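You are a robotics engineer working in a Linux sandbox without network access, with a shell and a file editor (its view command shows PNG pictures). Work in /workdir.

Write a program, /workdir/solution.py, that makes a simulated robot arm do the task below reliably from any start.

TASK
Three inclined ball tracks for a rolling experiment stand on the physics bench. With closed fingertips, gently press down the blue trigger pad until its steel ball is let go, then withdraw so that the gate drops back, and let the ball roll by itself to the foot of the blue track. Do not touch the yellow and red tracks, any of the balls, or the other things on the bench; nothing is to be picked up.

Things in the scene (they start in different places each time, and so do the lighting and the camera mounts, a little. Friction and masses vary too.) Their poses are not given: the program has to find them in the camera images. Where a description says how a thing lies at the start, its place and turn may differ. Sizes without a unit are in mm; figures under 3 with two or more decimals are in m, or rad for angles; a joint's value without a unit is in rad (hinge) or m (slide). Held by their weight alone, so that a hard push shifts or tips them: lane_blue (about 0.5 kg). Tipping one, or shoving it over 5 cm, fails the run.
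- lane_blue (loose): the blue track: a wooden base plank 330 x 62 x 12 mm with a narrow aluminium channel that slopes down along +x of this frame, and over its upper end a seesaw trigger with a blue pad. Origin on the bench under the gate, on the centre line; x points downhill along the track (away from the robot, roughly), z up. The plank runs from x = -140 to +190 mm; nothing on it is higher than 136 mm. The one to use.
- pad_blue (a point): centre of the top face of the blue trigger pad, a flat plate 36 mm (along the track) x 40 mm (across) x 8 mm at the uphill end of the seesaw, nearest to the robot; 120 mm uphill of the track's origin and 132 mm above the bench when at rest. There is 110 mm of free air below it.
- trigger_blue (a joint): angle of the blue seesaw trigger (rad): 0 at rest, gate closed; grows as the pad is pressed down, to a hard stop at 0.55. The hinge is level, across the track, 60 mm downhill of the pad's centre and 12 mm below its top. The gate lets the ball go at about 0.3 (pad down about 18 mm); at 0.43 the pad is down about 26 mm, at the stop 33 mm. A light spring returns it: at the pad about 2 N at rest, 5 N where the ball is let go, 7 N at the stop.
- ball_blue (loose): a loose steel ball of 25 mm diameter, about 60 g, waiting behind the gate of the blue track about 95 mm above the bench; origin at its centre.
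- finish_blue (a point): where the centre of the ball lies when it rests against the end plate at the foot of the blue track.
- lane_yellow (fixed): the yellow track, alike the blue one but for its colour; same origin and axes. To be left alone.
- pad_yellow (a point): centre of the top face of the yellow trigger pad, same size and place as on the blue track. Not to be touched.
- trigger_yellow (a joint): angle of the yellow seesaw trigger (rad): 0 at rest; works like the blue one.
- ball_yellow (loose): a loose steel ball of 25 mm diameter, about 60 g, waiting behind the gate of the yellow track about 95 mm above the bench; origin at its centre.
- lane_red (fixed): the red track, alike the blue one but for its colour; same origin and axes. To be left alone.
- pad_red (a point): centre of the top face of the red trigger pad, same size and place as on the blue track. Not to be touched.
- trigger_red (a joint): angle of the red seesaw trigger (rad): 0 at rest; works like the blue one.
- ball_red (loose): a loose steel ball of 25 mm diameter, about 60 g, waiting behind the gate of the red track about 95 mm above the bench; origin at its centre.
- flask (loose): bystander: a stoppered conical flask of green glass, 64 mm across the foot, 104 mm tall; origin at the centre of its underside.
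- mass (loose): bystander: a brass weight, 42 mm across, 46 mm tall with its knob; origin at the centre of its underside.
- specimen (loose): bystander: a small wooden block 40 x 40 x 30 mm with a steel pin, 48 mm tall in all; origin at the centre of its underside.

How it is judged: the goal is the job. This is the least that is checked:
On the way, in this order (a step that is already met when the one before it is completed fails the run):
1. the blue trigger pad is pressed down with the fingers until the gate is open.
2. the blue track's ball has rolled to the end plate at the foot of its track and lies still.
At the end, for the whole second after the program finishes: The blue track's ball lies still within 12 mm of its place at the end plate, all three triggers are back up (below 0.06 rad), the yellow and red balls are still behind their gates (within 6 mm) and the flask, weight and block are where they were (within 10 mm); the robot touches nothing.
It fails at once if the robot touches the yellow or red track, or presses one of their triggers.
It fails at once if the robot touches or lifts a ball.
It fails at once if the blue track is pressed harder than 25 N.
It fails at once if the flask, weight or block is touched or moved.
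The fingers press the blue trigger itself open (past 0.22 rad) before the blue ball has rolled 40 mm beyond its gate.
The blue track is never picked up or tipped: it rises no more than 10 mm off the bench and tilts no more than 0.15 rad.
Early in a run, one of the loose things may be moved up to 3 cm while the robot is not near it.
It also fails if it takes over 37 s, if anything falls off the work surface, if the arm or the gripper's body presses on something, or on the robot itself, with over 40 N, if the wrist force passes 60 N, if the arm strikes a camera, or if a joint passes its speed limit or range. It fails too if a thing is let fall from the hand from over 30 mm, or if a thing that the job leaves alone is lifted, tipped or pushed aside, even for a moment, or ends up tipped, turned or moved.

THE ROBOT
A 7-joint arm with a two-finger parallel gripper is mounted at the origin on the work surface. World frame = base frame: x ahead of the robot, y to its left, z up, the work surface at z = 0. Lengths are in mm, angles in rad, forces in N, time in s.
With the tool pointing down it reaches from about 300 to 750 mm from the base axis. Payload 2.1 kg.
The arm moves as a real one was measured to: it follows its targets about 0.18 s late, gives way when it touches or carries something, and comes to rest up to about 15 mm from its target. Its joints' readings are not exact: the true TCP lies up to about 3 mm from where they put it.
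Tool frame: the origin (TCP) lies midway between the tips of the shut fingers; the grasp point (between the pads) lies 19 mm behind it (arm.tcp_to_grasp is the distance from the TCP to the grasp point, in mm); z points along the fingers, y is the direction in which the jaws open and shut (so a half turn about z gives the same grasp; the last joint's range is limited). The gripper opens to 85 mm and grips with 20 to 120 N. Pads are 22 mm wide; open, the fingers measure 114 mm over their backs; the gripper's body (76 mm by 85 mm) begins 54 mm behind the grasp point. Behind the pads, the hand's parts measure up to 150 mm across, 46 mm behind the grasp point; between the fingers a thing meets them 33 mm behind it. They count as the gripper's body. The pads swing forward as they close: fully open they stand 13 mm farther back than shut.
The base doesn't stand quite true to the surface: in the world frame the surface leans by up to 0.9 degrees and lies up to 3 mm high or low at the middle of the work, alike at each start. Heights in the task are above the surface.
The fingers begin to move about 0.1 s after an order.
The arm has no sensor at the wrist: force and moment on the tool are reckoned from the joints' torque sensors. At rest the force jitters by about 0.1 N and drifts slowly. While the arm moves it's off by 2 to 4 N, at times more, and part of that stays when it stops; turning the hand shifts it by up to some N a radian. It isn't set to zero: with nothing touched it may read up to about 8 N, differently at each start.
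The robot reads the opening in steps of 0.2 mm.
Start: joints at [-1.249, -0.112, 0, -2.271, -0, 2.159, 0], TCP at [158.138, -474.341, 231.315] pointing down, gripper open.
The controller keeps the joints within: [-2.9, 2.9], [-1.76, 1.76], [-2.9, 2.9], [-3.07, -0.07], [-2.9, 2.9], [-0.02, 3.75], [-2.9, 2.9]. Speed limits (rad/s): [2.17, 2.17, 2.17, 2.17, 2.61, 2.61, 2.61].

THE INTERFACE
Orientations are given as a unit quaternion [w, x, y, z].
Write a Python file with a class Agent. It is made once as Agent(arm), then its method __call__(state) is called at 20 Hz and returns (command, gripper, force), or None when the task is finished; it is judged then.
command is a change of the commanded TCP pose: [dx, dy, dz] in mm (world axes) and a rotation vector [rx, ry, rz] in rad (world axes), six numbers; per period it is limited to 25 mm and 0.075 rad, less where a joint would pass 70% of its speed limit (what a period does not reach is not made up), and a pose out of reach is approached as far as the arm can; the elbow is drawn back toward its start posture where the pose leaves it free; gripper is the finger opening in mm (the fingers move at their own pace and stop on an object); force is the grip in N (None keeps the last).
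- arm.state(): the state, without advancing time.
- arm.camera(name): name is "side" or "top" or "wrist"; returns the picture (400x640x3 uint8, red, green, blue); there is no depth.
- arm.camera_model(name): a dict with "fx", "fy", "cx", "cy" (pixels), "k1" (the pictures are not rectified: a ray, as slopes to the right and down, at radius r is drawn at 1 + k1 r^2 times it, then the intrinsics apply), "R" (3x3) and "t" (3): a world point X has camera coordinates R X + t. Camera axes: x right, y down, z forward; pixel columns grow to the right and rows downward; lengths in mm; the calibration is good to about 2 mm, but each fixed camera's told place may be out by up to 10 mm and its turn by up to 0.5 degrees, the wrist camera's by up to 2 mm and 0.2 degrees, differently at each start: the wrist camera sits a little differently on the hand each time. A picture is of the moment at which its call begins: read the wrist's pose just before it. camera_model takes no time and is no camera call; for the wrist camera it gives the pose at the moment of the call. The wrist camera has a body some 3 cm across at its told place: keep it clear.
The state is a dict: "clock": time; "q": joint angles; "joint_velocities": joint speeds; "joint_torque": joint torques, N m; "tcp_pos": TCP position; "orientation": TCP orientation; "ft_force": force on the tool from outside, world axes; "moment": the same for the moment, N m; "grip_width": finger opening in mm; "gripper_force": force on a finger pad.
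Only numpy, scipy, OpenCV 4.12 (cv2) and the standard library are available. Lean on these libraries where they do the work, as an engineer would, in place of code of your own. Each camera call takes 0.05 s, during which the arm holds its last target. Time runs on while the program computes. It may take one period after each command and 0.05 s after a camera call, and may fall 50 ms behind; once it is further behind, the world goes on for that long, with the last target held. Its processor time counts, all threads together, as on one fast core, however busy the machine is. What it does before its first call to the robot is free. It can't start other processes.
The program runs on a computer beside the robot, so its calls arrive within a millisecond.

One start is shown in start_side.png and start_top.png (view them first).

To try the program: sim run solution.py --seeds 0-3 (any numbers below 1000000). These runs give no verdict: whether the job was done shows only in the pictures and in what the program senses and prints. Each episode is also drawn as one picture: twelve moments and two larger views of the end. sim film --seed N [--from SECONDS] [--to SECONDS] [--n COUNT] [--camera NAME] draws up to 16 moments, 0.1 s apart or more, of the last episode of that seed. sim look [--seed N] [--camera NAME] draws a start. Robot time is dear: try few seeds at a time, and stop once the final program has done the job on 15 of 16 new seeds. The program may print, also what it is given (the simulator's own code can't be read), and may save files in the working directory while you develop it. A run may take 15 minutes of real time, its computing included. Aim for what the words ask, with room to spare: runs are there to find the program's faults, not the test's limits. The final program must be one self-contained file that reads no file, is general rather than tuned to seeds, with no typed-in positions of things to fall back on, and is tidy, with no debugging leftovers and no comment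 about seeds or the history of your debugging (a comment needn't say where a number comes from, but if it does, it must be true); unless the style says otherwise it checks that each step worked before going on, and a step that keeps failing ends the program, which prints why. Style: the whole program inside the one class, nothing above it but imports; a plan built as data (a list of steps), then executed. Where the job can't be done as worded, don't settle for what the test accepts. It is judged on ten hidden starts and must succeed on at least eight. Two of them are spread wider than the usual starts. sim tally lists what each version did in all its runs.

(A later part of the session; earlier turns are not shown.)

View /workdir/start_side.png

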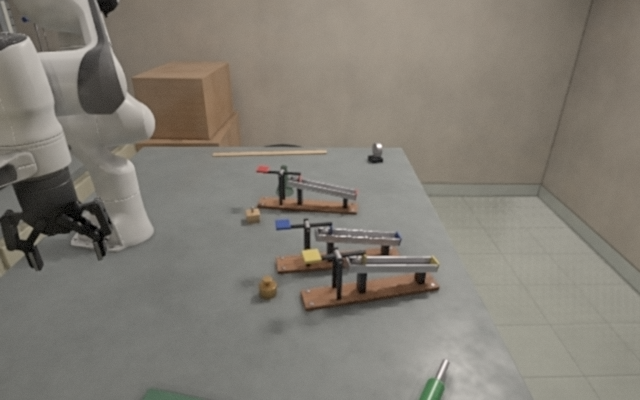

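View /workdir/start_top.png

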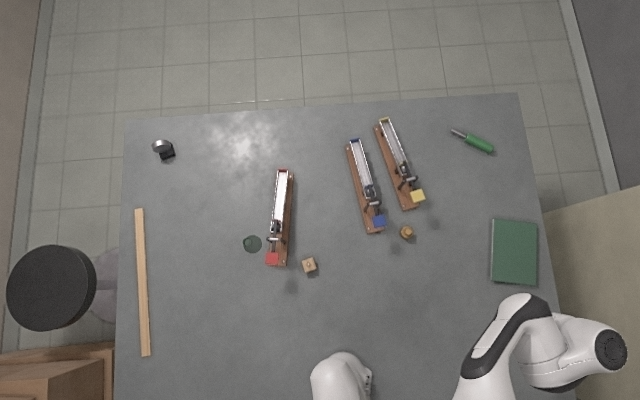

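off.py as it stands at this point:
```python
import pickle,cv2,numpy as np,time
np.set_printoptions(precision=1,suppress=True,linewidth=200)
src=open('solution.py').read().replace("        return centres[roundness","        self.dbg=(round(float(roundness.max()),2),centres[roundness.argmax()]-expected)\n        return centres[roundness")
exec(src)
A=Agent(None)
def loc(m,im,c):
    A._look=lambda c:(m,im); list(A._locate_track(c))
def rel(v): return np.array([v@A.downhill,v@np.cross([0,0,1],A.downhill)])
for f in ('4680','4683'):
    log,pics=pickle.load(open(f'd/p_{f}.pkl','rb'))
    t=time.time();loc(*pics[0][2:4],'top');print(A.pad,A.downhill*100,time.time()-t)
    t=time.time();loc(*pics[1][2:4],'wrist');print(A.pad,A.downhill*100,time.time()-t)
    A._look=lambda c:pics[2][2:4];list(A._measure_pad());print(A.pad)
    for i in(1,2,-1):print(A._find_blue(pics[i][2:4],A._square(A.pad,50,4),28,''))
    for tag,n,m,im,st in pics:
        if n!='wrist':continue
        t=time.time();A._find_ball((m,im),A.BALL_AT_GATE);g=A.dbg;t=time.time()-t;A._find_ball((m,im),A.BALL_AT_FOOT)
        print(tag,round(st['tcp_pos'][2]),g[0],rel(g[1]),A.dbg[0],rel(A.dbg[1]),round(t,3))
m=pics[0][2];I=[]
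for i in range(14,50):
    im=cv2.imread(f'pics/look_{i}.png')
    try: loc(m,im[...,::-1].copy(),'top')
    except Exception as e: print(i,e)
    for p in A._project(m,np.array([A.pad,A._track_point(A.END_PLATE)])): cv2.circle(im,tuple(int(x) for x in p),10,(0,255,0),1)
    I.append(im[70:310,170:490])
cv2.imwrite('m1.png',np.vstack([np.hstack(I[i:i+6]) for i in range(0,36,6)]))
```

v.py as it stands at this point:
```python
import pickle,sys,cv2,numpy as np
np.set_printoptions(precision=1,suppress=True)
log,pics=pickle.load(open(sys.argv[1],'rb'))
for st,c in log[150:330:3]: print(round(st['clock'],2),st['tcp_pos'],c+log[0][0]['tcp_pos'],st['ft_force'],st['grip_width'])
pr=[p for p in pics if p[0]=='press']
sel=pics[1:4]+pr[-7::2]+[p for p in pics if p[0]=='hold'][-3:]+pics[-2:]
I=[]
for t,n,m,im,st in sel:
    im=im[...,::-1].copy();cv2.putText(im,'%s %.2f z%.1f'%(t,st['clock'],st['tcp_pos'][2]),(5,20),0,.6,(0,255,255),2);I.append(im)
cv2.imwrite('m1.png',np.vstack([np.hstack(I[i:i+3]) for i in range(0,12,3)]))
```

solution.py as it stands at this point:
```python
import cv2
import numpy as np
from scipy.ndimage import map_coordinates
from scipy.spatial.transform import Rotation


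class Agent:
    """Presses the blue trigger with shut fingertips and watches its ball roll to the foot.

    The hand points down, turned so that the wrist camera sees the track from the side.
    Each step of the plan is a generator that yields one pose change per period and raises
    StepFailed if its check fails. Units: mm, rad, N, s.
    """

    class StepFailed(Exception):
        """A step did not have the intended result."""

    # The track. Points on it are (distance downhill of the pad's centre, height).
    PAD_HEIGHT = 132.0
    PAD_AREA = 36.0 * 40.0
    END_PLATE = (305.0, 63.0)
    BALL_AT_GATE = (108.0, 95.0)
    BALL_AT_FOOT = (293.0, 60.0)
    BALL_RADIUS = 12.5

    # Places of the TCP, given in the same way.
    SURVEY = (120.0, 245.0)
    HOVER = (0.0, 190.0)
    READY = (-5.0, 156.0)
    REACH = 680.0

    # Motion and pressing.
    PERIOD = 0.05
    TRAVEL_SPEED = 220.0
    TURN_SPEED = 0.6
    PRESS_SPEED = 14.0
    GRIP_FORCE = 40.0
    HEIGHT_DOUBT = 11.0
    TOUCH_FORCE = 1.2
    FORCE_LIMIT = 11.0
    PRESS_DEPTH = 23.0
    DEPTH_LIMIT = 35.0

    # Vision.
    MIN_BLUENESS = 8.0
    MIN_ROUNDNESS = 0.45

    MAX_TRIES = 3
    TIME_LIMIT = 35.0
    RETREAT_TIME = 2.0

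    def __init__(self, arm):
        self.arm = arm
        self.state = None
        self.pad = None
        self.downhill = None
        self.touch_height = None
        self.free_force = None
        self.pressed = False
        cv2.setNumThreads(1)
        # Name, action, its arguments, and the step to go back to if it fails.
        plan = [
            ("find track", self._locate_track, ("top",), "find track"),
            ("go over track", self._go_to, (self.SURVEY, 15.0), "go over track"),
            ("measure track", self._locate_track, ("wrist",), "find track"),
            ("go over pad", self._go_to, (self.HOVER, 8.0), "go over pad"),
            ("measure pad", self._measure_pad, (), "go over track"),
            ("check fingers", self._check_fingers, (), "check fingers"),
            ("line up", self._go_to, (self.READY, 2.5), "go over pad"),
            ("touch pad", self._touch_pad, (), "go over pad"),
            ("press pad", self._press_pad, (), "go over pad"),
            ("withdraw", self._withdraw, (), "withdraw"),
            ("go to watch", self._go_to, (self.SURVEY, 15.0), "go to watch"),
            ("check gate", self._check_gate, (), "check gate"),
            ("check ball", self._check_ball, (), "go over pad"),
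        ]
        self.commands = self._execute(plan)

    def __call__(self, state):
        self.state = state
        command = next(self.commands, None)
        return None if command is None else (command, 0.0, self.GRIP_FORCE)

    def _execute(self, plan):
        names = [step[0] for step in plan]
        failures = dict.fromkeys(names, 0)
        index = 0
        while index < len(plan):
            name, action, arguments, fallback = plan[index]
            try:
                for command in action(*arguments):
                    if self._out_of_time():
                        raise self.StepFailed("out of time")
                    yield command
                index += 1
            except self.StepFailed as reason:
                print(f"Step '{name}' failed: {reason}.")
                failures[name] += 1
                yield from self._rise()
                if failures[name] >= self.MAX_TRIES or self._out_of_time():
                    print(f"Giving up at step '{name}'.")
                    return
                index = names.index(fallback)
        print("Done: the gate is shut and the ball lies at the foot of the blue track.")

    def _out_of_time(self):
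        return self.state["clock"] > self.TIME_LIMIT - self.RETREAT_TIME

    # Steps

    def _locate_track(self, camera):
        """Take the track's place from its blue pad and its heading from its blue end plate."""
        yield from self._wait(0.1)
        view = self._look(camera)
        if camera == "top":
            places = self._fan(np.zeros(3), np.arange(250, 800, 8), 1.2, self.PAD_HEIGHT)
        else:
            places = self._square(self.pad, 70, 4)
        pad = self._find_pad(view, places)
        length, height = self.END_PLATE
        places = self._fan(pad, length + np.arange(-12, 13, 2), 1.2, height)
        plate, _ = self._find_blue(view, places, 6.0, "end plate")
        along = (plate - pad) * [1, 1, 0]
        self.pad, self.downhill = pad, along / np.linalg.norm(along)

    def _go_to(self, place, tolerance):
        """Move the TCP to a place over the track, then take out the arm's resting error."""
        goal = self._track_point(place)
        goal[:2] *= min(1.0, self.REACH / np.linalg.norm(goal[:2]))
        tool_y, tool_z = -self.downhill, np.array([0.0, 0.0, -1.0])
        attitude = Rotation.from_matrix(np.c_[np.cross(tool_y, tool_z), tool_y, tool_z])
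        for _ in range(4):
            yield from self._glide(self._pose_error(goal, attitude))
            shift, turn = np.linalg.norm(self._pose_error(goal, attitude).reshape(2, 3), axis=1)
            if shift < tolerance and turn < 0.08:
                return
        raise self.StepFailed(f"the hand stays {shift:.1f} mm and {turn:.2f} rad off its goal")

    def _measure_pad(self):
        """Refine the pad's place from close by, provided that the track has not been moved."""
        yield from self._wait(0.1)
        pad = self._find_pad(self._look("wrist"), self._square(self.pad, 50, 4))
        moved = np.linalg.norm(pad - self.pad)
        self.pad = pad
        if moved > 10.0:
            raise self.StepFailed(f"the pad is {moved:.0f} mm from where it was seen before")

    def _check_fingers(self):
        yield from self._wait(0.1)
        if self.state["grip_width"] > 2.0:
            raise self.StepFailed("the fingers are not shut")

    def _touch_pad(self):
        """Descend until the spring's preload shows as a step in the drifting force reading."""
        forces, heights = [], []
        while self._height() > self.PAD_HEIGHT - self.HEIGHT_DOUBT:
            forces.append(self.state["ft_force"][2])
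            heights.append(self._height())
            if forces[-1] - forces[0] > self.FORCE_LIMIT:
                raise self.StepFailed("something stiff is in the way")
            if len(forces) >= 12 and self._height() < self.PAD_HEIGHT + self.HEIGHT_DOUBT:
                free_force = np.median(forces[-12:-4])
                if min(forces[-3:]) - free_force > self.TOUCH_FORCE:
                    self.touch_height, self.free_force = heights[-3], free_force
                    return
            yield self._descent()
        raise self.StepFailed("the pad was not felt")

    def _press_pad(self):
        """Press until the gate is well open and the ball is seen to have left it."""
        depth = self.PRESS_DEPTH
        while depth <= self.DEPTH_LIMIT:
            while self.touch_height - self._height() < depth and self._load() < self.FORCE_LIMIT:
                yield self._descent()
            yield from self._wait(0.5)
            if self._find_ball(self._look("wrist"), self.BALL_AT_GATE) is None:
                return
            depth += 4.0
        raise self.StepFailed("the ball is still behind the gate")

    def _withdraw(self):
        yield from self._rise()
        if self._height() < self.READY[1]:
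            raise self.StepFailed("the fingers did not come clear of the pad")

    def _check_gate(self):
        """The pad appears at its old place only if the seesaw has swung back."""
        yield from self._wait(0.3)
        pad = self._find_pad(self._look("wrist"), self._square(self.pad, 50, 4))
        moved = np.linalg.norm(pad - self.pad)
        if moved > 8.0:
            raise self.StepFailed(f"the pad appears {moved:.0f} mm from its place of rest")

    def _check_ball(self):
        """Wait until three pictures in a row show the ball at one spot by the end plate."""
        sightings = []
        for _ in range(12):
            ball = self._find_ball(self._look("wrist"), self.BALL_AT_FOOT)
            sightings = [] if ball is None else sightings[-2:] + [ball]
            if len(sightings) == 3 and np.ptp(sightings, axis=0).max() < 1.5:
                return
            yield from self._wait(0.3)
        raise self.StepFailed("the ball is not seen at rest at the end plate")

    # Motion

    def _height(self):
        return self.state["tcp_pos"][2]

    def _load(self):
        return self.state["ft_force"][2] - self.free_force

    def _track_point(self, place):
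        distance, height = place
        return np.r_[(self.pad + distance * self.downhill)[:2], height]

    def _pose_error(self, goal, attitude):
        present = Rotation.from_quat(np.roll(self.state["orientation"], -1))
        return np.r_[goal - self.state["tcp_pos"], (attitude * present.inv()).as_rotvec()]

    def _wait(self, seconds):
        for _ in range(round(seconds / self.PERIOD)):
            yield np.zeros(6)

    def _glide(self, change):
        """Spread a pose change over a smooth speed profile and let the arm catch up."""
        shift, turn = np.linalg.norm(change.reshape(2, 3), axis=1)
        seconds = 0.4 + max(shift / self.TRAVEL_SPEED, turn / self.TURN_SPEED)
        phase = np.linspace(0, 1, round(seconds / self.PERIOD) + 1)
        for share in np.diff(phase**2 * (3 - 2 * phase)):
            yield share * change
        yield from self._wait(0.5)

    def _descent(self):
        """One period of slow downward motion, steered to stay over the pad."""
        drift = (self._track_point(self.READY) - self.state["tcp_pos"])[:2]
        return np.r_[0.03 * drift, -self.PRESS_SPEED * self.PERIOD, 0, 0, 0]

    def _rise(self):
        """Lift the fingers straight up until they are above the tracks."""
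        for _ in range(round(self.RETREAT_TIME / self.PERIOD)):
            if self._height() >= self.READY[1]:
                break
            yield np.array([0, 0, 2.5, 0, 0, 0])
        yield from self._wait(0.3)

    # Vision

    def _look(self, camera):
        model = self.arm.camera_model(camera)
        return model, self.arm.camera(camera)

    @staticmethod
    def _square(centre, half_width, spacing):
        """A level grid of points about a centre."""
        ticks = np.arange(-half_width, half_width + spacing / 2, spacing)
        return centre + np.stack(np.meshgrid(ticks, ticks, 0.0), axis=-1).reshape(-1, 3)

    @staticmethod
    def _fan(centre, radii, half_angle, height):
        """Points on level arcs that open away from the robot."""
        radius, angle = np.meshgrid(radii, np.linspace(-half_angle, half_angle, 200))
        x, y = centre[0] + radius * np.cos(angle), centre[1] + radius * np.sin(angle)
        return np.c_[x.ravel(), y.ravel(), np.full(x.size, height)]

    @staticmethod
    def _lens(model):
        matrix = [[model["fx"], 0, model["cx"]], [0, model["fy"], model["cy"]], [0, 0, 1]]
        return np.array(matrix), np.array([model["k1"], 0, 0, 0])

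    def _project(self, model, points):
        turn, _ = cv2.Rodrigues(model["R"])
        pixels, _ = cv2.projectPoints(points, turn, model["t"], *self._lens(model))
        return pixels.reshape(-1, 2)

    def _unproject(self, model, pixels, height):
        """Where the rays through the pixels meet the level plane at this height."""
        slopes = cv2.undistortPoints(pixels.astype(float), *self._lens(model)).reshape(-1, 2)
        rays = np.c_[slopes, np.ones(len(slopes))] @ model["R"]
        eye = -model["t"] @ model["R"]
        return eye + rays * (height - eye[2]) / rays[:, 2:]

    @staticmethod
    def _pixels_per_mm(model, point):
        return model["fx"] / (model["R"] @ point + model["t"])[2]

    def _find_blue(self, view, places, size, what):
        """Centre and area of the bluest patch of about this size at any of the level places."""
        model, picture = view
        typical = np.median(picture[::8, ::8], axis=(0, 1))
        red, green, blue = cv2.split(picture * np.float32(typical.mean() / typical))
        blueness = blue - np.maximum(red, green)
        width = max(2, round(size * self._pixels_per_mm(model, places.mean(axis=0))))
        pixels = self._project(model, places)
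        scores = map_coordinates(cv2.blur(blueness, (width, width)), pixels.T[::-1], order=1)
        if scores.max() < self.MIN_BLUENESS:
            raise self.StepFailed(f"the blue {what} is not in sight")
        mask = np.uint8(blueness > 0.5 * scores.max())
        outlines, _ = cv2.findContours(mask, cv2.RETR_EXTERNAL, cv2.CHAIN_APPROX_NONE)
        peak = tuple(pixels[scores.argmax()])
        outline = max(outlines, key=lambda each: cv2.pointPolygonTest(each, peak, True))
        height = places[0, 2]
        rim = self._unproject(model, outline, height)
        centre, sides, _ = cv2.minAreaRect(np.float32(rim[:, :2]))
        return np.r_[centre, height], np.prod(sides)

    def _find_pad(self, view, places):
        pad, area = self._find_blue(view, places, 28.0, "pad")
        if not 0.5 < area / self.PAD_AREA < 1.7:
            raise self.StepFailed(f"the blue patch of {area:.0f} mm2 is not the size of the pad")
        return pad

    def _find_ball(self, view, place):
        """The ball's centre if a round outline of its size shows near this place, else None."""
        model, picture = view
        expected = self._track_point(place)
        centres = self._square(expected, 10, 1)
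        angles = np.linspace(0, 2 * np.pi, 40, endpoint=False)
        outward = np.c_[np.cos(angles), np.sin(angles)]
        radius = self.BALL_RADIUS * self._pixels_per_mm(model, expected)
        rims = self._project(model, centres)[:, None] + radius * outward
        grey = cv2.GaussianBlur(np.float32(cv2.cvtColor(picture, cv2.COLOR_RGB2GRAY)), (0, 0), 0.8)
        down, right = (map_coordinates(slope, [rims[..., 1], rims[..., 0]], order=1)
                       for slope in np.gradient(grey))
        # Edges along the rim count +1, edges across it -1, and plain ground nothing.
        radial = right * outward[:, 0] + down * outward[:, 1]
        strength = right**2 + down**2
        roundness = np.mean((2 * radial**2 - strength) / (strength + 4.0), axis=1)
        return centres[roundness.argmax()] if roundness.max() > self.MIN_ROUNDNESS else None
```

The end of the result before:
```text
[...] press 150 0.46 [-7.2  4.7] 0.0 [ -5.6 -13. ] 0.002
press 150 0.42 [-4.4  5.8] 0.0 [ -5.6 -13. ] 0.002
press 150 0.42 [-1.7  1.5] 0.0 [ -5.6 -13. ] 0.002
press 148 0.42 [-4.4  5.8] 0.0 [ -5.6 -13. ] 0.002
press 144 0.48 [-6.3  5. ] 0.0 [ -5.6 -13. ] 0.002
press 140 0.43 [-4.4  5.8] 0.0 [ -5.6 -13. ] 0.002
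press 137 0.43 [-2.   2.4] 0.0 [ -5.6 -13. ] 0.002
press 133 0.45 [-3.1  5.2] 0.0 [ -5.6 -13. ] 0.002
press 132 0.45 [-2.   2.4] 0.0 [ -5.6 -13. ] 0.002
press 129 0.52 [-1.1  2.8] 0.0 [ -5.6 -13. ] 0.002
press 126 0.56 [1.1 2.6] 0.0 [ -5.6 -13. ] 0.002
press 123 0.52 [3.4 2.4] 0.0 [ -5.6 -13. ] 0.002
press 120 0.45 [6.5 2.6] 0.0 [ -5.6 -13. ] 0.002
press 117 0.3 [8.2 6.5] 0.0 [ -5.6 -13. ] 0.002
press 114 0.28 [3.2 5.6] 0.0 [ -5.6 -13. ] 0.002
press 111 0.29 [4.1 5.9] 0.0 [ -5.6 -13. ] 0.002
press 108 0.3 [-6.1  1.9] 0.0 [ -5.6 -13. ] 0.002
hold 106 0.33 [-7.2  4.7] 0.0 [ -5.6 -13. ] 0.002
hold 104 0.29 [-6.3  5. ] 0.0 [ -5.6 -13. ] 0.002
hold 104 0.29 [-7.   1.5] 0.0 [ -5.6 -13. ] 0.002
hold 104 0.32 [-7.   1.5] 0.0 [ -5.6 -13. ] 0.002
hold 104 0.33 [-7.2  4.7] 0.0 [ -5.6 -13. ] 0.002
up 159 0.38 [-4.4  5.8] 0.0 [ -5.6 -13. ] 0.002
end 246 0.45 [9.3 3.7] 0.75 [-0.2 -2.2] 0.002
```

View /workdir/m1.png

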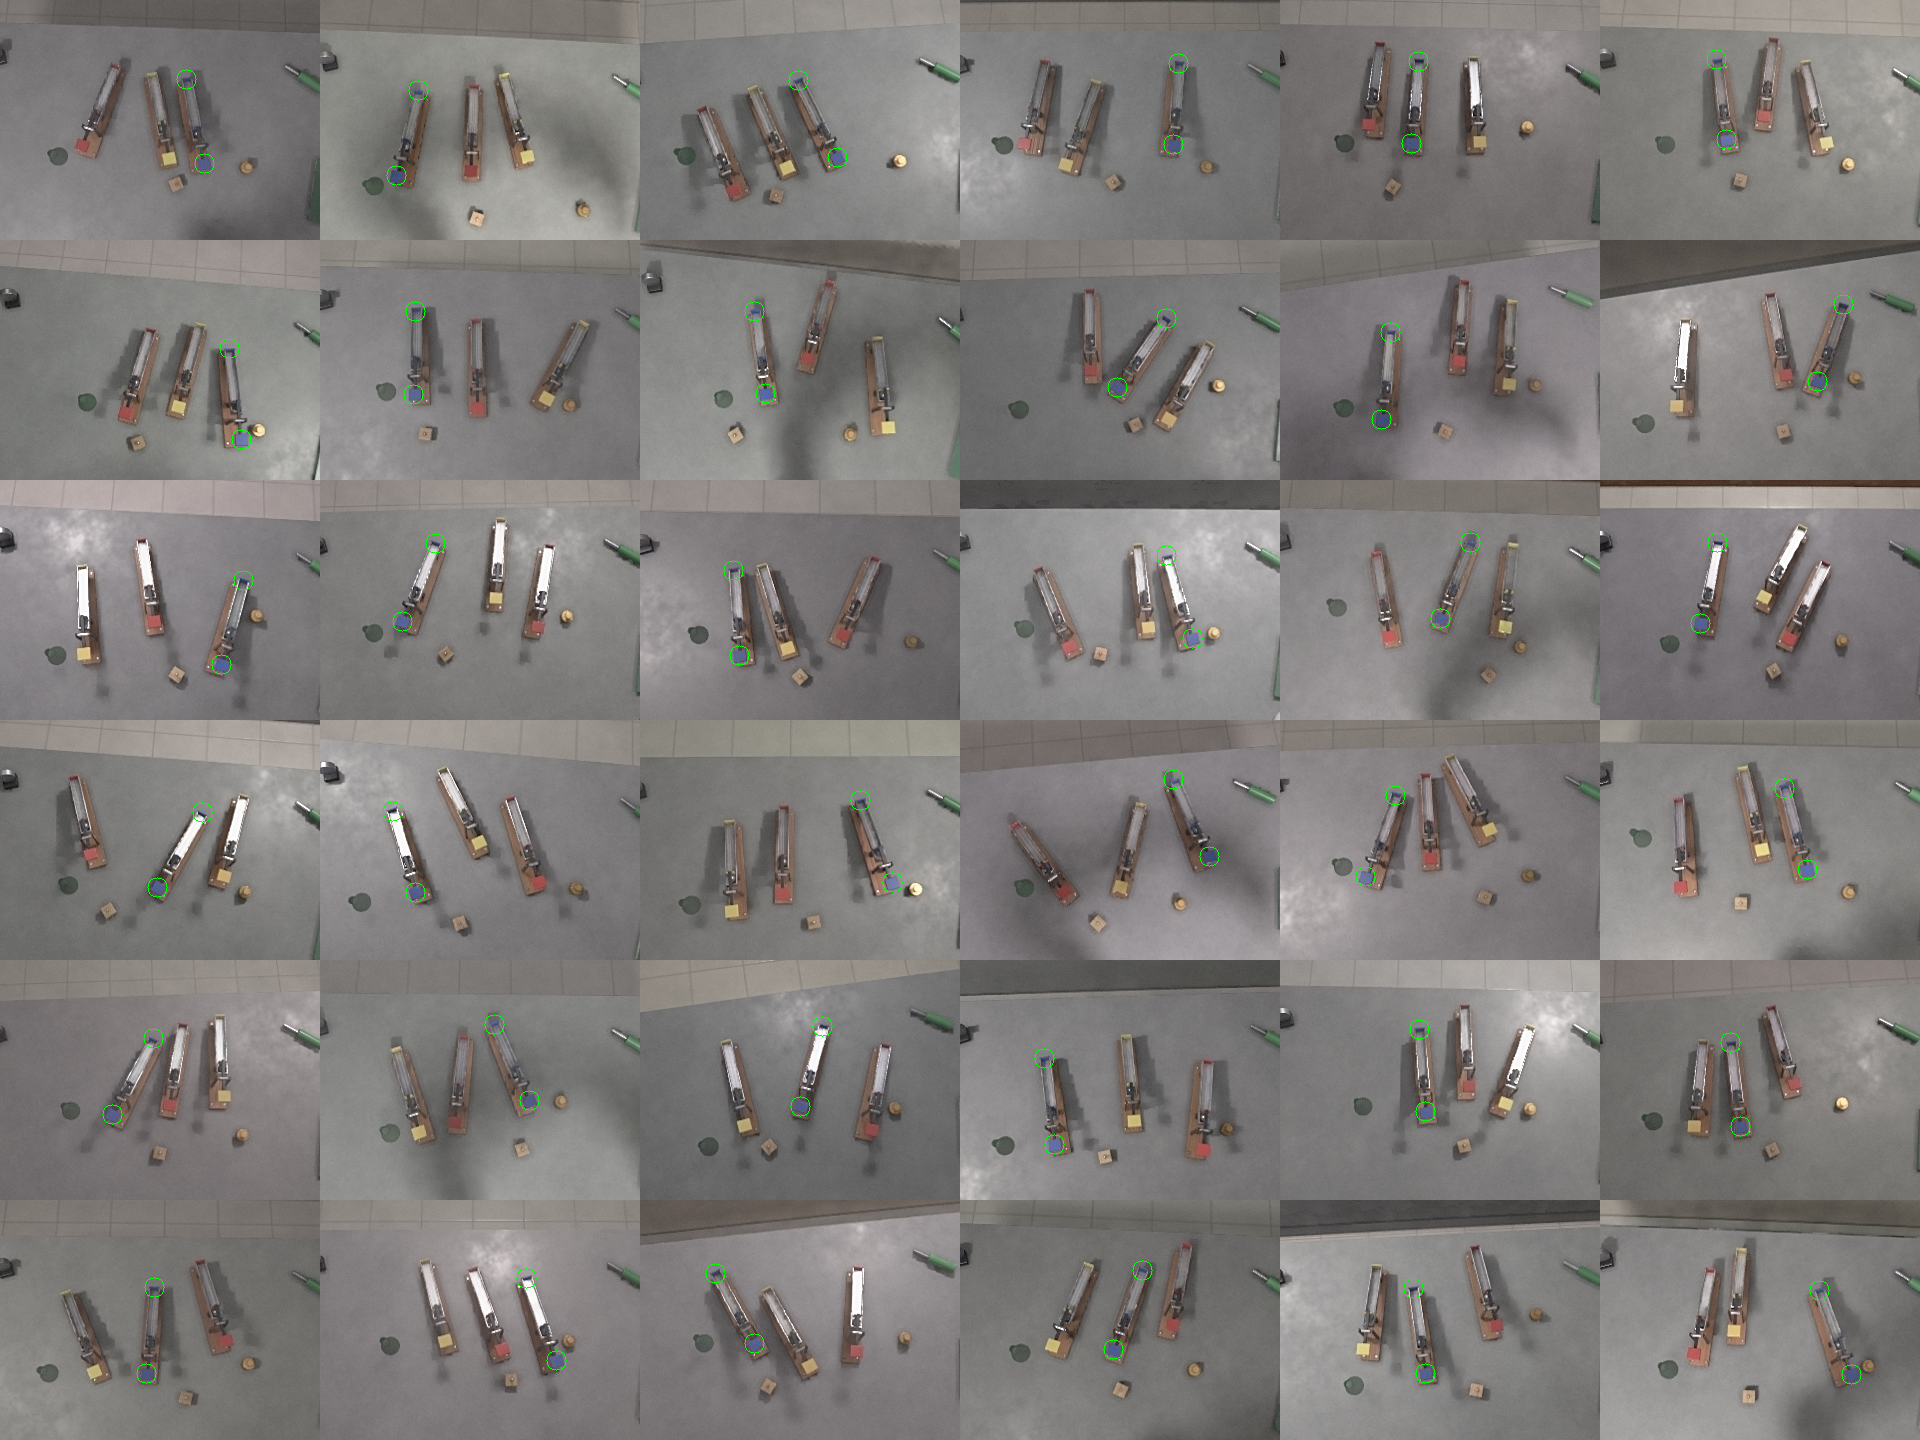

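```bash
cd /workdir; python3 - <<'E'
s=open('solution.py').read()
a=s.index("        angles = np.linspace(0, 2 * np.pi, 40");b=s.index("        return centres[roundness")
s=s[:a]+'''        angles = np.linspace(0, 2 * np.pi, 48, endpoint=False)
        sight = expected - self._eye(model)
        axes = null_space(sight[None]).T
        circle = expected + self.BALL_RADIUS * np.c_[np.cos(angles), np.sin(angles)] @ axes
        spokes = self._project(model, circle) - self._project(model, expected)
        rims = self._project(model, centres)[:, None] + spokes
        grey = cv2.GaussianBlur(np.float32(cv2.cvtColor(picture, cv2.COLOR_RGB2GRAY)), (0, 0), 0.8)
        down, right = (map_coordinates(slope, [rims[..., 1], rims[..., 0]], order=1)
                       for slope in np.gradient(grey))
        # The track's own edges run along the rows and columns, so only slanted edges count.
        slant = 2 * right * down / (right**2 + down**2 + 2.0)
        ball_slant = np.sin(2 * np.arctan2(spokes[:, 1], spokes[:, 0]))
        roundness = slant @ ball_slant / (ball_slant @ ball_slant)
'''+s[b:]
s=s.replace("from scipy.ndimage","from scipy.linalg import null_space\nfrom scipy.ndimage")
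s=s.replace('eye = -model["t"] @ model["R"]','eye = self._eye(model)')
s=s.replace('''    @staticmethod
    def _pixels_per_mm(model, point):
        return model["fx"] / (model["R"] @ point + model["t"])[2]
''','''    @staticmethod
    def _eye(model):
        return -model["t"] @ model["R"]
''')
s=s.replace('''        width = max(2, round(size * self._pixels_per_mm(model, places.mean(axis=0))))
''','''        distance = np.linalg.norm(places.mean(axis=0) - self._eye(model))
        width = max(2, round(size * model["fx"] / distance))
''')
a=s.index('        """The pad appears at its old');b=s.index("    def _check_ball")
s=s[:a]+'''        """Seen at a slant, a pad that is still down appears nearer to the end plate."""
        span_at_rest = self.span
        yield from self._wait(0.3)
        shortfall = span_at_rest - self._sight_track("wrist")
        if shortfall > 3.5:
            raise self.StepFailed("the trigger has not come back up")

'''+s[b:]
s=s.replace('''        span_at_rest = self.span
        yield from self._wait(0.3)
        shortfall = span_at_rest - self._sight_track("wrist")
        if shortfall > 3.5:''','''        yield from self._wait(0.3)
        if self._sight_track("wrist") < self.span_at_rest - 3.5:''')
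a=s.index("    def _locate_track");b=s.index("    def _go_to")
body=s[a:b]
s=s[:a]+'''    def _locate_track(self, camera):
        yield from self._wait(0.1)
        self.span_at_rest = self._sight_track(camera)

'''+s[b:]
body=body.replace("_locate_track","_sight_track").replace("        yield from self._wait(0.1)\n","")
body=body.replace("Take the track's place from its blue pad and its heading from its blue end plate.","Update the track's pose from its pad and end plate; return their apparent distance.")
body=body.replace("        self.pad, self.downhill = pad, along / np.linalg.norm(along)\n","        span = np.linalg.norm(along)\n        self.pad, self.downhill = pad, along / span\n        return span\n")
s=s.replace("    def _find_ball(",body+"    def _find_ball(")
s=s.replace("        self.pressed = False\n","").replace("        self.touch_height = None","        self.span_at_rest = None\n        self.touch_height = None")
open('solution.py','w').write(s)
E
python3 off.py
```

```text
[467.5 -85.  132. ] [ 97.  -24.3  -0. ] 0.018207311630249023
[459.6 -89.  132. ] [ 97.1 -24.   -0. ] 0.00852346420288086
[461.1 -87.1 132. ]
(array([459.6, -89. , 132. ]), np.float64(1479.948746781578))
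(array([461.1, -87.1, 132. ]), np.float64(1445.765931304195))
(array([463.3, -90. , 132. ]), np.float64(1476.7006193558336))
survey 238 0.44 [-2.4 -2.7] 0.38 [0.3 7.3] 0.011
hover 177 0.45 [-1.9 -0.5] 0.0 [ -7.3 -12.1] 0.003
near 150 0.34 [8.  0.9] 0.0 [ -7.3 -12.1] 0.002
press 150 0.35 [-1.2  0.7] 0.0 [ -7.3 -12.1] 0.002
press 150 0.38 [6.8 1.7] 0.0 [ -7.3 -12.1] 0.002
press 150 0.45 [7.8 1.9] 0.0 [ -7.3 -12.1] 0.002
press 148 0.37 [-1.5  1.7] 0.0 [ -7.3 -12.1] 0.002
press 144 0.36 [8.  0.9] 0.0 [ -7.3 -12.1] 0.002
press 141 0.41 [6.6 2.7] 0.0 [ -7.3 -12.1] 0.002
press 137 0.43 [6.6 2.7] 0.0 [ -7.3 -12.1] 0.002
press 133 0.41 [-0.2  1. ] 0.0 [ -7.3 -12.1] 0.002
press 132 0.36 [9.  1.2] 0.0 [ -7.3 -12.1] 0.002
press 129 0.5 [0.7 1.2] 0.0 [ -7.3 -12.1] 0.002
press 126 0.44 [0.5 2.2] 0.0 [ -7.3 -12.1] 0.002
press 123 0.43 [1.5 2.4] 0.0 [ -7.3 -12.1] 0.002
press 120 0.55 [4.4 3.1] 0.0 [ -7.3 -12.1] 0.002
press 117 0.5 [9.2 4.3] 0.0 [ -7.3 -12.1] 0.002
press 114 0.35 [ 2.7 -2.4] 0.0 [ -7.3 -12.1] 0.002
press 111 0.31 [-1.5 -2.4] 0.0 [ -7.3 -12.1] 0.002
press 108 0.33 [-1.2  0.7] 0.0 [ -7.3 -12.1] 0.002
hold 106 0.29 [-1.  -0.2] 0.0 [ -7.3 -12.1] 0.002
hold 104 0.31 [-1.   3.9] 0.0 [ -7.3 -12.1] 0.002
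hold 104 0.28 [-4.1 -4.1] 0.0 [ -7.3 -12.1] 0.002
hold 104 0.28 [-4.1 -4.1] 0.0 [ -7.3 -12.1] 0.002
hold 104 0.27 [-3.4  5.3] 0.0 [ -7.3 -12.1] 0.002
up 159 0.28 [ -1.5 -10.7] 0.0 [ -7.3 -12.1] 0.002
end 245 0.34 [-2.2  0.5] 0.78 [ 1.7 -2.7] 0.002
[468.   11.1 132. ] [ 93.  -36.7  -0. ] 0.013481616973876953
[471.9  -6.8 132. ] [ 93.  -36.7  -0. ] 0.009054183959960938
[472.9  -5.  132. ]
(array([471.9,  -6.8, 132. ]), np.float64(1476.0270772646181))
(array([472.9,  -5. , 132. ]), np.float64(1450.859305123231))
(array([474.1,  -6.3, 132. ]), np.float64(1481.340250543115))
survey 238 0.26 [-5.5  8.6] 0.42 [10.2 -6.7] 0.003
hover 177 0.35 [-1.3  0.6] 0.0 [ -5.6 -13. ] 0.002
near 150 0.39 [-1.3  0.6] 0.0 [ -5.6 -13. ] 0.002
press 150 0.42 [-1.3  0.6] 0.0 [ -5.6 -13. ] 0.002
press 150 0.38 [0.2 2.2] 0.0 [ -5.6 -13. ] 0.002
press 150 0.43 [-1.7  1.5] 0.0 [ -5.6 -13. ] 0.002
press 148 0.43 [-1.7  1.5] 0.0 [ -5.6 -13. ] 0.002
press 144 0.4 [0.6 1.3] 0.0 [ -5.6 -13. ] 0.002
press 140 0.38 [0.6 1.3] 0.0 [ -5.6 -13. ] 0.002
press 137 0.39 [-0.5  4.1] 0.0 [ -5.6 -13. ] 0.002
press 133 0.43 [0. 0.] 0.0 [ -5.6 -13. ] 0.002
press 132 0.46 [0.6 1.3] 0.0 [ -5.6 -13. ] 0.002
press 129 0.36 [0.2 2.2] 0.0 [ -5.6 -13. ] 0.002
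press 126 0.45 [2.8 1.1] 0.0 [ -5.6 -13. ] 0.002
press 123 0.47 [3.4 2.4] 0.0 [ -5.6 -13. ] 0.002
press 120 0.62 [6.1 3.5] 0.0 [ -5.6 -13. ] 0.002
press 117 0.28 [ 9.6 -2.6] 0.0 [ -5.6 -13. ] 0.002
press 114 0.24 [-9.1  3.9] 0.0 [ -5.6 -13. ] 0.002
press 111 0.25 [4.1 5.9] 0.0 [ -5.6 -13. ] 0.002
press 108 0.28 [-8.7  3. ] 0.0 [ -5.6 -13. ] 0.002
hold 106 0.26 [-2.9  7.4] 0.0 [ -5.6 -13. ] 0.002
hold 104 0.24 [-9.1  3.9] 0.0 [ -5.6 -13. ] 0.002
hold 104 0.25 [-0.9 -0.4] 0.0 [ -5.6 -13. ] 0.002
hold 104 0.26 [-9.6  2.6] 0.0 [ -5.6 -13. ] 0.002
hold 104 0.24 [-1.4  9.1] 0.0 [ -5.6 -13. ] 0.002
up 159 0.24 [ 0.3 -6.3] 0.0 [ -5.6 -13. ] 0.002
end 246 0.27 [-7.1 -9.2] 0.89 [ 1.1 -2.8] 0.002
```

```bash
cd /workdir; cat > off2.py <<'E'
exec(open('off.py').read().split("for f in")[0])
def patch(m,im,c,h):
    px=A._project(m,A._square(c,h,.5));n=int(len(px)**.5)
    return cv2.remap(cv2.GaussianBlur(cv2.cvtColor(im,cv2.COLOR_RGB2GRAY),(0,0),1),np.float32(px.reshape(n,n,2)),None,cv2.INTER_LINEAR)
rows=[]
for f in ('4680','4683'):
    log,pics=pickle.load(open(f'd/p_{f}.pkl','rb'))
    loc(*pics[0][2:4],'top');loc(*pics[1][2:4],'wrist');A._look=lambda c:pics[2][2:4];list(A._measure_pad())
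    P=[p for p in pics if p[1]=='wrist' and p[4]['tcp_pos'][2]<133][:12]
    c=A._track_point(A.BALL_AT_GATE)
    for h in (6,8,10):
        T=patch(*P[0][2:4],c,h)
        print(h,[(round(p[4]['tcp_pos'][2]),round(float(cv2.matchTemplate(patch(*p[2:4],c+5*A.downhill,h+9),T,cv2.TM_CCOEFF_NORMED).max()),2)) for p in P])
    rows.append(np.hstack([patch(*p[2:4],c+5*A.downhill,18) for p in P]))
cv2.imwrite('m1.png',cv2.resize(np.vstack(rows),None,fx=2,fy=2))
E
python3 off2.py
```

View /workdir/m1.png

```text
6 [(132, 1.0), (129, 0.99), (126, 0.97), (123, 0.97), (120, 0.97), (117, 0.96), (114, 0.75), (111, 0.71), (108, 0.73), (106, 0.76), (104, 0.74), (104, 0.73)]
8 [(132, 1.0), (129, 0.99), (126, 0.97), (123, 0.96), (120, 0.96), (117, 0.94), (114, 0.64), (111, 0.6), (108, 0.62), (106, 0.65), (104, 0.62), (104, 0.62)]
10 [(132, 1.0), (129, 0.99), (126, 0.97), (123, 0.96), (120, 0.94), (117, 0.92), (114, 0.5), (111, 0.47), (108, 0.48), (106, 0.5), (104, 0.51), (104, 0.5)]
6 [(132, 0.99), (129, 0.98), (126, 0.98), (123, 0.98), (120, 0.97), (117, 0.94), (114, 0.75), (111, 0.75), (108, 0.78), (106, 0.76), (104, 0.76), (104, 0.78)]
8 [(132, 1.0), (129, 0.98), (126, 0.97), (123, 0.96), (120, 0.94), (117, 0.91), (114, 0.71), (111, 0.7), (108, 0.73), (106, 0.72), (104, 0.73), (104, 0.74)]
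10 [(132, 1.0), (129, 0.98), (126, 0.96), (123, 0.94), (120, 0.91), (117, 0.88), (114, 0.65), (111, 0.65), (108, 0.67), (106, 0.67), (104, 0.67), (104, 0.68)]
```

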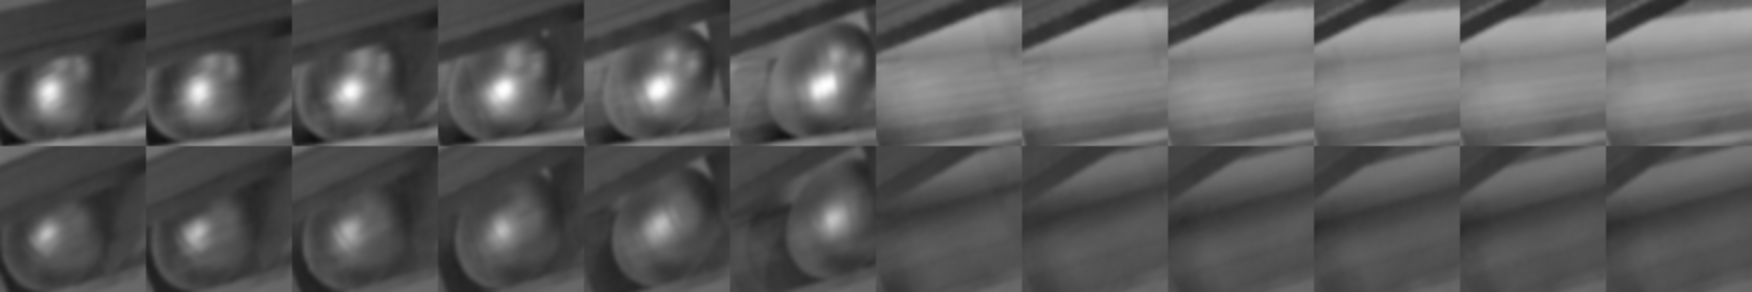

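```bash
cd /workdir; python3 - <<'E'
s=open('solution.py').read()
s=s.replace('''            if self._find_ball(self._look("wrist"), self.BALL_AT_GATE) is None:''','''            if self._ball_likeness(self._look("wrist")) < self.MIN_LIKENESS:''')
s=s.replace("    MIN_ROUNDNESS = 0.45\n","    MIN_LIKENESS = 0.7\n    MIN_ROUNDNESS = 0.52\n")
s=s.replace('''            ("touch pad",''','''            ("note ball", self._note_ball, (), "line up"),
            ("touch pad",''')
s=s.replace("        self.touch_height = None","        self.ball_patch = None\n        self.touch_height = None")
s=s.replace('''    def _touch_pad(''','''    def _note_ball(self):
        """Remember how the ball looks behind the gate before the first press."""
        yield from self._wait(0.1)
        if self.ball_patch is None:
            self.ball_patch = self._patch(self._look("wrist"), self.BALL_AT_GATE, 8)

    def _touch_pad(''')
s=s.replace('''    def _find_ball(''','''    def _patch(self, view, place, half_width):
        """Plan view of the brightness gradient along the track, which an empty channel lacks."""
        model, picture = view
        pixels = self._project(model, self._square(self._track_point(place), half_width, 0.5))
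        side = round(len(pixels) ** 0.5)
        gradient = cv2.Sobel(self._grey(picture), cv2.CV_32F, 1, 0)
        return cv2.remap(gradient, np.float32(pixels).reshape(side, side, 2), None, cv2.INTER_LINEAR)

    def _ball_likeness(self, view):
        """How well the noted ball matches anything at the gate, which it follows a little way."""
        distance, height = self.BALL_AT_GATE
        region = self._patch(view, (distance + 5, height), 17)
        return cv2.matchTemplate(region, self.ball_patch, cv2.TM_CCOEFF_NORMED).max()

    def _find_ball(''')
s=s.replace('''        grey = cv2.GaussianBlur(np.float32(cv2.cvtColor(picture, cv2.COLOR_RGB2GRAY)), (0, 0), 0.8)
''','').replace("np.gradient(grey)","np.gradient(self._grey(picture))")
s=s.replace('''    @staticmethod
    def _square''','''    @staticmethod
    def _grey(picture):
        return cv2.GaussianBlur(np.float32(cv2.cvtColor(picture, cv2.COLOR_RGB2GRAY)), (0, 0), 0.8)

    @staticmethod
    def _square''')
open('solution.py','w').write(s)
E
cat > off2.py <<'E'
exec(open('off.py').read().split("for f in")[0])
for f in ('4680','4683'):
    log,pics=pickle.load(open(f'd/p_{f}.pkl','rb'))
    loc(*pics[0][2:4],'top');loc(*pics[1][2:4],'wrist');A._look=lambda c:pics[2][2:4];list(A._measure_pad())
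    A.ball_patch=None;A._look=lambda c:pics[3][2:4];list(A._note_ball())
    print([(round(p[4]['tcp_pos'][2]),round(float(A._ball_likeness(p[2:4])),2)) for p in pics[3:] if p[1]=='wrist'])
    A._look=lambda c:pics[-1][2:4];print(A.span_at_rest,A._sight_track('wrist'));A._find_ball(pics[-1][2:4],A.BALL_AT_FOOT);print(A.dbg)
E
python3 off2.py
cat > mkdev.py <<'E'
src=open('solution.py').read().replace("        return centres[roundness","        print('  round',roundness.max().round(2),centres[roundness.argmax()]-expected)\n        return centres[roundness")
src=src.replace("                index += 1\n","                index += 1;print(round(self.state['clock'],1),name,self.state['tcp_pos'].round(1),self.pad.round(1),'q7',self.state['q'][6].round(2))\n")
src+='''
import pickle
Base=Agent
class Agent(Base):
    def __init__(s,arm): super().__init__(arm); s.log=[]; s.pics=[]
    def __call__(s,st):
        s.log.append(st); r=super().__call__(st)
        if r is None:
            n=int(s.pad[0]*100); print('file',n); pickle.dump((s.log,s.pics),open('d/r_%d.pkl'%n,'wb'))
        return r
    def _look(s,c):
        v=super()._look(c); s.pics.append((c,v,s.state)); return v
    def _sight_track(s,c):
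        r=super()._sight_track(c); print('  span',r.round(1))
        if c=='wrist' and s.ball_patch is None: s._find_ball(s.pics[-1][1],s.BALL_AT_FOOT)
        return r
    def _ball_likeness(s,v):
        r=super()._ball_likeness(v); print('  like %.2f touch %.1f depth %.1f load %.1f'%(r,s.touch_height,s.touch_height-s._height(),s._load())); return r
'''
open('dev.py','w').write(src)
E
python3 mkdev.py; sim run dev.py --seeds 29-32
```

```text
[(150, 1.0), (150, 0.99), (150, 0.99), (150, 0.99), (148, 0.99), (144, 0.99), (141, 0.99), (137, 0.99), (133, 0.98), (132, 0.97), (129, 0.95), (126, 0.9), (123, 0.9), (120, 0.87), (117, 0.8), (114, 0.53), (111, 0.56), (108, 0.43), (106, 0.52), (104, 0.41), (104, 0.47), (104, 0.48), (104, 0.46), (159, 0.67), (245, 0.55)]
301.39784228114485 304.59773142799486
(0.8, array([-1.,  0.,  0.]))
[(150, 1.0), (150, 0.99), (150, 0.99), (150, 0.99), (148, 0.98), (144, 0.99), (140, 0.98), (137, 0.97), (133, 0.97), (132, 0.95), (129, 0.9), (126, 0.86), (123, 0.91), (120, 0.85), (117, 0.69), (114, 0.52), (111, 0.56), (108, 0.59), (106, 0.53), (104, 0.49), (104, 0.55), (104, 0.46), (104, 0.47), (159, 0.37), (246, 0.58)]
301.79691909406137 305.7504720796928
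(0.85, array([0., 0., 0.]))
seed 29: ran (21.0 s)
  peaks (forces smoothed over 0.04 s; joint_speed as a share of its limit): {'wrist_N': 6.48, 'joint_speed': 0.33}
  printed:
      span 304.1
    0.1 find track [ 157.9 -473.6  230.8] [399.2 191.  132. ] q7 -0.0
    4.7 go over track [503.5 242.5 240.9] [399.2 191.  132. ] q7 1.57
      span 307.5
      round 0.2 [0. 8. 0.]
    4.8 measure track [503.6 242.5 240.8] [400.7 185.6 132. ] q7 1.57
    6.3 go over pad [405.9 185.7 190.4] [400.7 185.6 132. ] q7 1.55
    6.5 measure pad [405.9 186.  190.6] [401.4 187.7 132. ] q7 1.55
    6.6 check fingers [405.7 186.3 190.8] [401.4 187.7 132. ] q7 1.55
    10.3 line up [397.9 185.7 155.6] [401.4 187.7 132. ] q7 1.53
    10.4 note ball [397.9 185.8 155.7] [401.4 187.7 132. ] q7 1.53
    12.4 touch pad [400.6 187.1 135.3] [401.4 187.7 132. ] q7 1.53
      like 0.25 touch 135.4 depth 25.0 load 6.6
    15.2 press pad [400.7 187.9 110.4] [401.4 187.7 132. ] q7 1.53
    17.1 withdraw [399.8 186.7 168.5] [401.4 187.7 132. ] q7 1.53
    18.6 go to watch [506.2 238.1 247.8] [401.4 187.7 132. ] q7 1.54
      span 311.6
    18.9 check gate [506.2 238.1 247.9] [400.8 185.6 132. ] q7 1.54
      round 0.8 [4. 2. 0.]
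      round 0.84 [3. 2. 0.]
      round 0.8 [3. 2. 0.]
    19.6 check ball [506.2 238.1 247.9] [400.8 185.6 132. ] q7 1.54
    Done: the gate is shut and the ball lies at the foot of the blue track.
    file 40075
seed 30: ran (17.35 s)
  peaks (forces smoothed over 0.04 s; joint_speed as a share of its limit): {'wrist_N': 5.71, 'joint_speed': 0.29}
  printed:
      span 299.7
    0.1 find track [ 157.9 -473.6  230.8] [ 446.8 -290.8  132. ] q7 -0.0
    3.1 go over track [ 560.3 -258.1  240.9] [ 446.8 -290.8  132. ] q7 0.9
      span 297.6
      round 0.38 [ 9. -2.  0.]
    3.2 measure track [ 560.3 -258.4  240.9] [ 453.3 -290.2  132. ] q7 0.9
    4.8 go over pad [ 457.2 -295.2  189.6] [ 453.3 -290.2  132. ] q7 0.81
    4.8 measure pad [ 457.2 -295.3  189.6] [ 452.6 -288.3  132. ] q7 0.81
    5.0 check fingers [ 457.1 -295.4  189.6] [ 452.6 -288.3  132. ] q7 0.81
    6.0 line up [ 446.8 -288.6  155.2] [ 452.6 -288.3  132. ] q7 0.75
    6.2 note ball [ 446.8 -288.6  155.2] [ 452.6 -288.3  132. ] q7 0.75
    8.9 touch pad [ 446.5 -288.7  128.5] [ 452.6 -288.3  132. ] q7 0.75
      like 0.26 touch 128.9 depth 25.3 load 3.7
    11.4 press pad [ 448.6 -289.5  103.6] [ 452.6 -288.3  132. ] q7 0.75
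    13.4 withdraw [ 450.7 -291.4  166.7] [ 452.6 -288.3  132. ] q7 0.74
    14.9 go to watch [ 565.9 -256.1  247.7] [ 452.6 -288.3  132. ] q7 0.86
      span 301.8
    15.2 check gate [ 566.  -256.1  248. ] [ 457.4 -294.   132. ] q7 0.86
      round 1.01 [-4. -1.  0.]
      round 1.05 [-4. -1.  0.]
      round 1.01 [-4. -1.  0.]
    16.0 check ball [ 565.9 -256.5  248. ] [ 457.4 -294.   132. ] q7 0.86
    Done: the gate is shut and the ball lies at the foot of the blue track.
    file 45742
seed 31: ran (17.6 s)
  peaks (forces smoothed over 0.04 s; joint_speed as a share of its limit): {'wrist_N': 5.96, 'joint_speed': 0.33}
  printed:
      span 302.5
    0.1 find track [ 157.9 -473.6  230.8] [ 521.2 -296.3  132. ] q7 -0.0
    3.4 go over track [ 623.  -266.1  240.6] [ 521.2 -296.3  132. ] q7 1.0
      span 298.9
      round 0.35 [1. 7. 0.]
    3.5 measure track [ 623.  -266.7  240.6] [ 512.3 -297.4  132. ] q7 1.0
    5.0 go over pad [ 516.7 -301.   189.7] [ 512.3 -297.4  132. ] q7 0.91
    5.1 measure pad [ 516.8 -300.9  189.6] [ 511.8 -296.3  132. ] q7 0.91
    5.2 check fingers [ 516.7 -301.   189.5] [ 511.8 -296.3  132. ] q7 0.91
    6.3 line up [ 506.4 -296.9  155. ] [ 511.8 -296.3  132. ] q7 0.86
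    6.4 note ball [ 506.5 -296.9  155.2] [ 511.8 -296.3  132. ] q7 0.86
    9.1 touch pad [ 505.4 -296.3  129.1] [ 511.8 -296.3  132. ] q7 0.85
      like 0.45 touch 129.3 depth 25.3 load 5.4
    11.7 press pad [ 507.1 -297.   103.9] [ 511.8 -296.3  132. ] q7 0.85
    13.7 withdraw [ 510.4 -299.2  167.1] [ 511.8 -296.3  132. ] q7 0.85
    15.2 go to watch [ 620.6 -268.7  247.4] [ 511.8 -296.3  132. ] q7 0.94
      span 302.3
    15.5 check gate [ 620.8 -268.7  247.9] [ 516.4 -301.4  132. ] q7 0.94
      round 0.75 [-4. -2.  0.]
      round 0.71 [-3. -2.  0.]
      round 0.72 [-3. -2.  0.]
    16.2 check ball [ 620.7 -268.8  247.9] [ 516.4 -301.4  132. ] q7 0.94
    Done: the gate is shut and the ball lies at the foot of the blue track.
    file 51644
seed 32: ran (20.85 s)
  peaks (forces smoothed over 0.04 s; joint_speed as a share of its limit): {'wrist_N': 6.21, 'joint_speed': 0.34}
  printed:
      span 302.5
    0.1 find track [ 157.9 -473.6  230.8] [450.4 236.5 132. ] q7 -0.0
    4.7 go over track [562.4 200.7 240. ] [450.4 236.5 132. ] q7 2.25
      span 306.8
      round 0.24 [10. -8.  0.]
    4.8 measure track [562.8 200.4 239.7] [447.  215.3 132. ] q7 2.25
    6.3 go over pad [452.1 215.2 190.7] [447.  215.3 132. ] q7 2.3
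    6.4 measure pad [452.1 215.2 190.8] [448.3 215.8 132. ] q7 2.3
    6.5 check fingers [452.  215.5 190.8] [448.3 215.8 132. ] q7 2.3
    10.3 line up [443.9 218.7 155.7] [448.3 215.8 132. ] q7 2.32
    10.4 note ball [443.9 218.7 155.7] [448.3 215.8 132. ] q7 2.32
    12.3 touch pad [446.3 219.4 135.9] [448.3 215.8 132. ] q7 2.32
      like 0.45 touch 136.1 depth 25.4 load 5.4
    15.1 press pad [446.6 219.9 110.7] [448.3 215.8 132. ] q7 2.32
    16.9 withdraw [447.6 217.9 167.1] [448.3 215.8 132. ] q7 2.32
    18.4 go to watch [558.6 182.3 247.9] [448.3 215.8 132. ] q7 2.21
      span 310.2
    18.8 check gate [558.6 182.3 248.1] [447.6 216.2 132. ] q7 2.21
      round 0.76 [3. 0. 0.]
      round 0.78 [3. 0. 0.]
      round 0.72 [ 4. -1.  0.]
    19.5 check ball [558.6 182.2 248.1] [447.6 216.2 132. ] q7 2.21
    Done: the gate is shut and the ball lies at the foot of the blue track.
    file 44760
seed 29 drawn, picture: /workdir/pics/film_7_29.png
seed 30 drawn, picture: /workdir/pics/film_7_30.png
seed 31 drawn, picture: /workdir/pics/film_7_31.png
seed 32 drawn, picture: /workdir/pics/film_7_32.png
4 run
```

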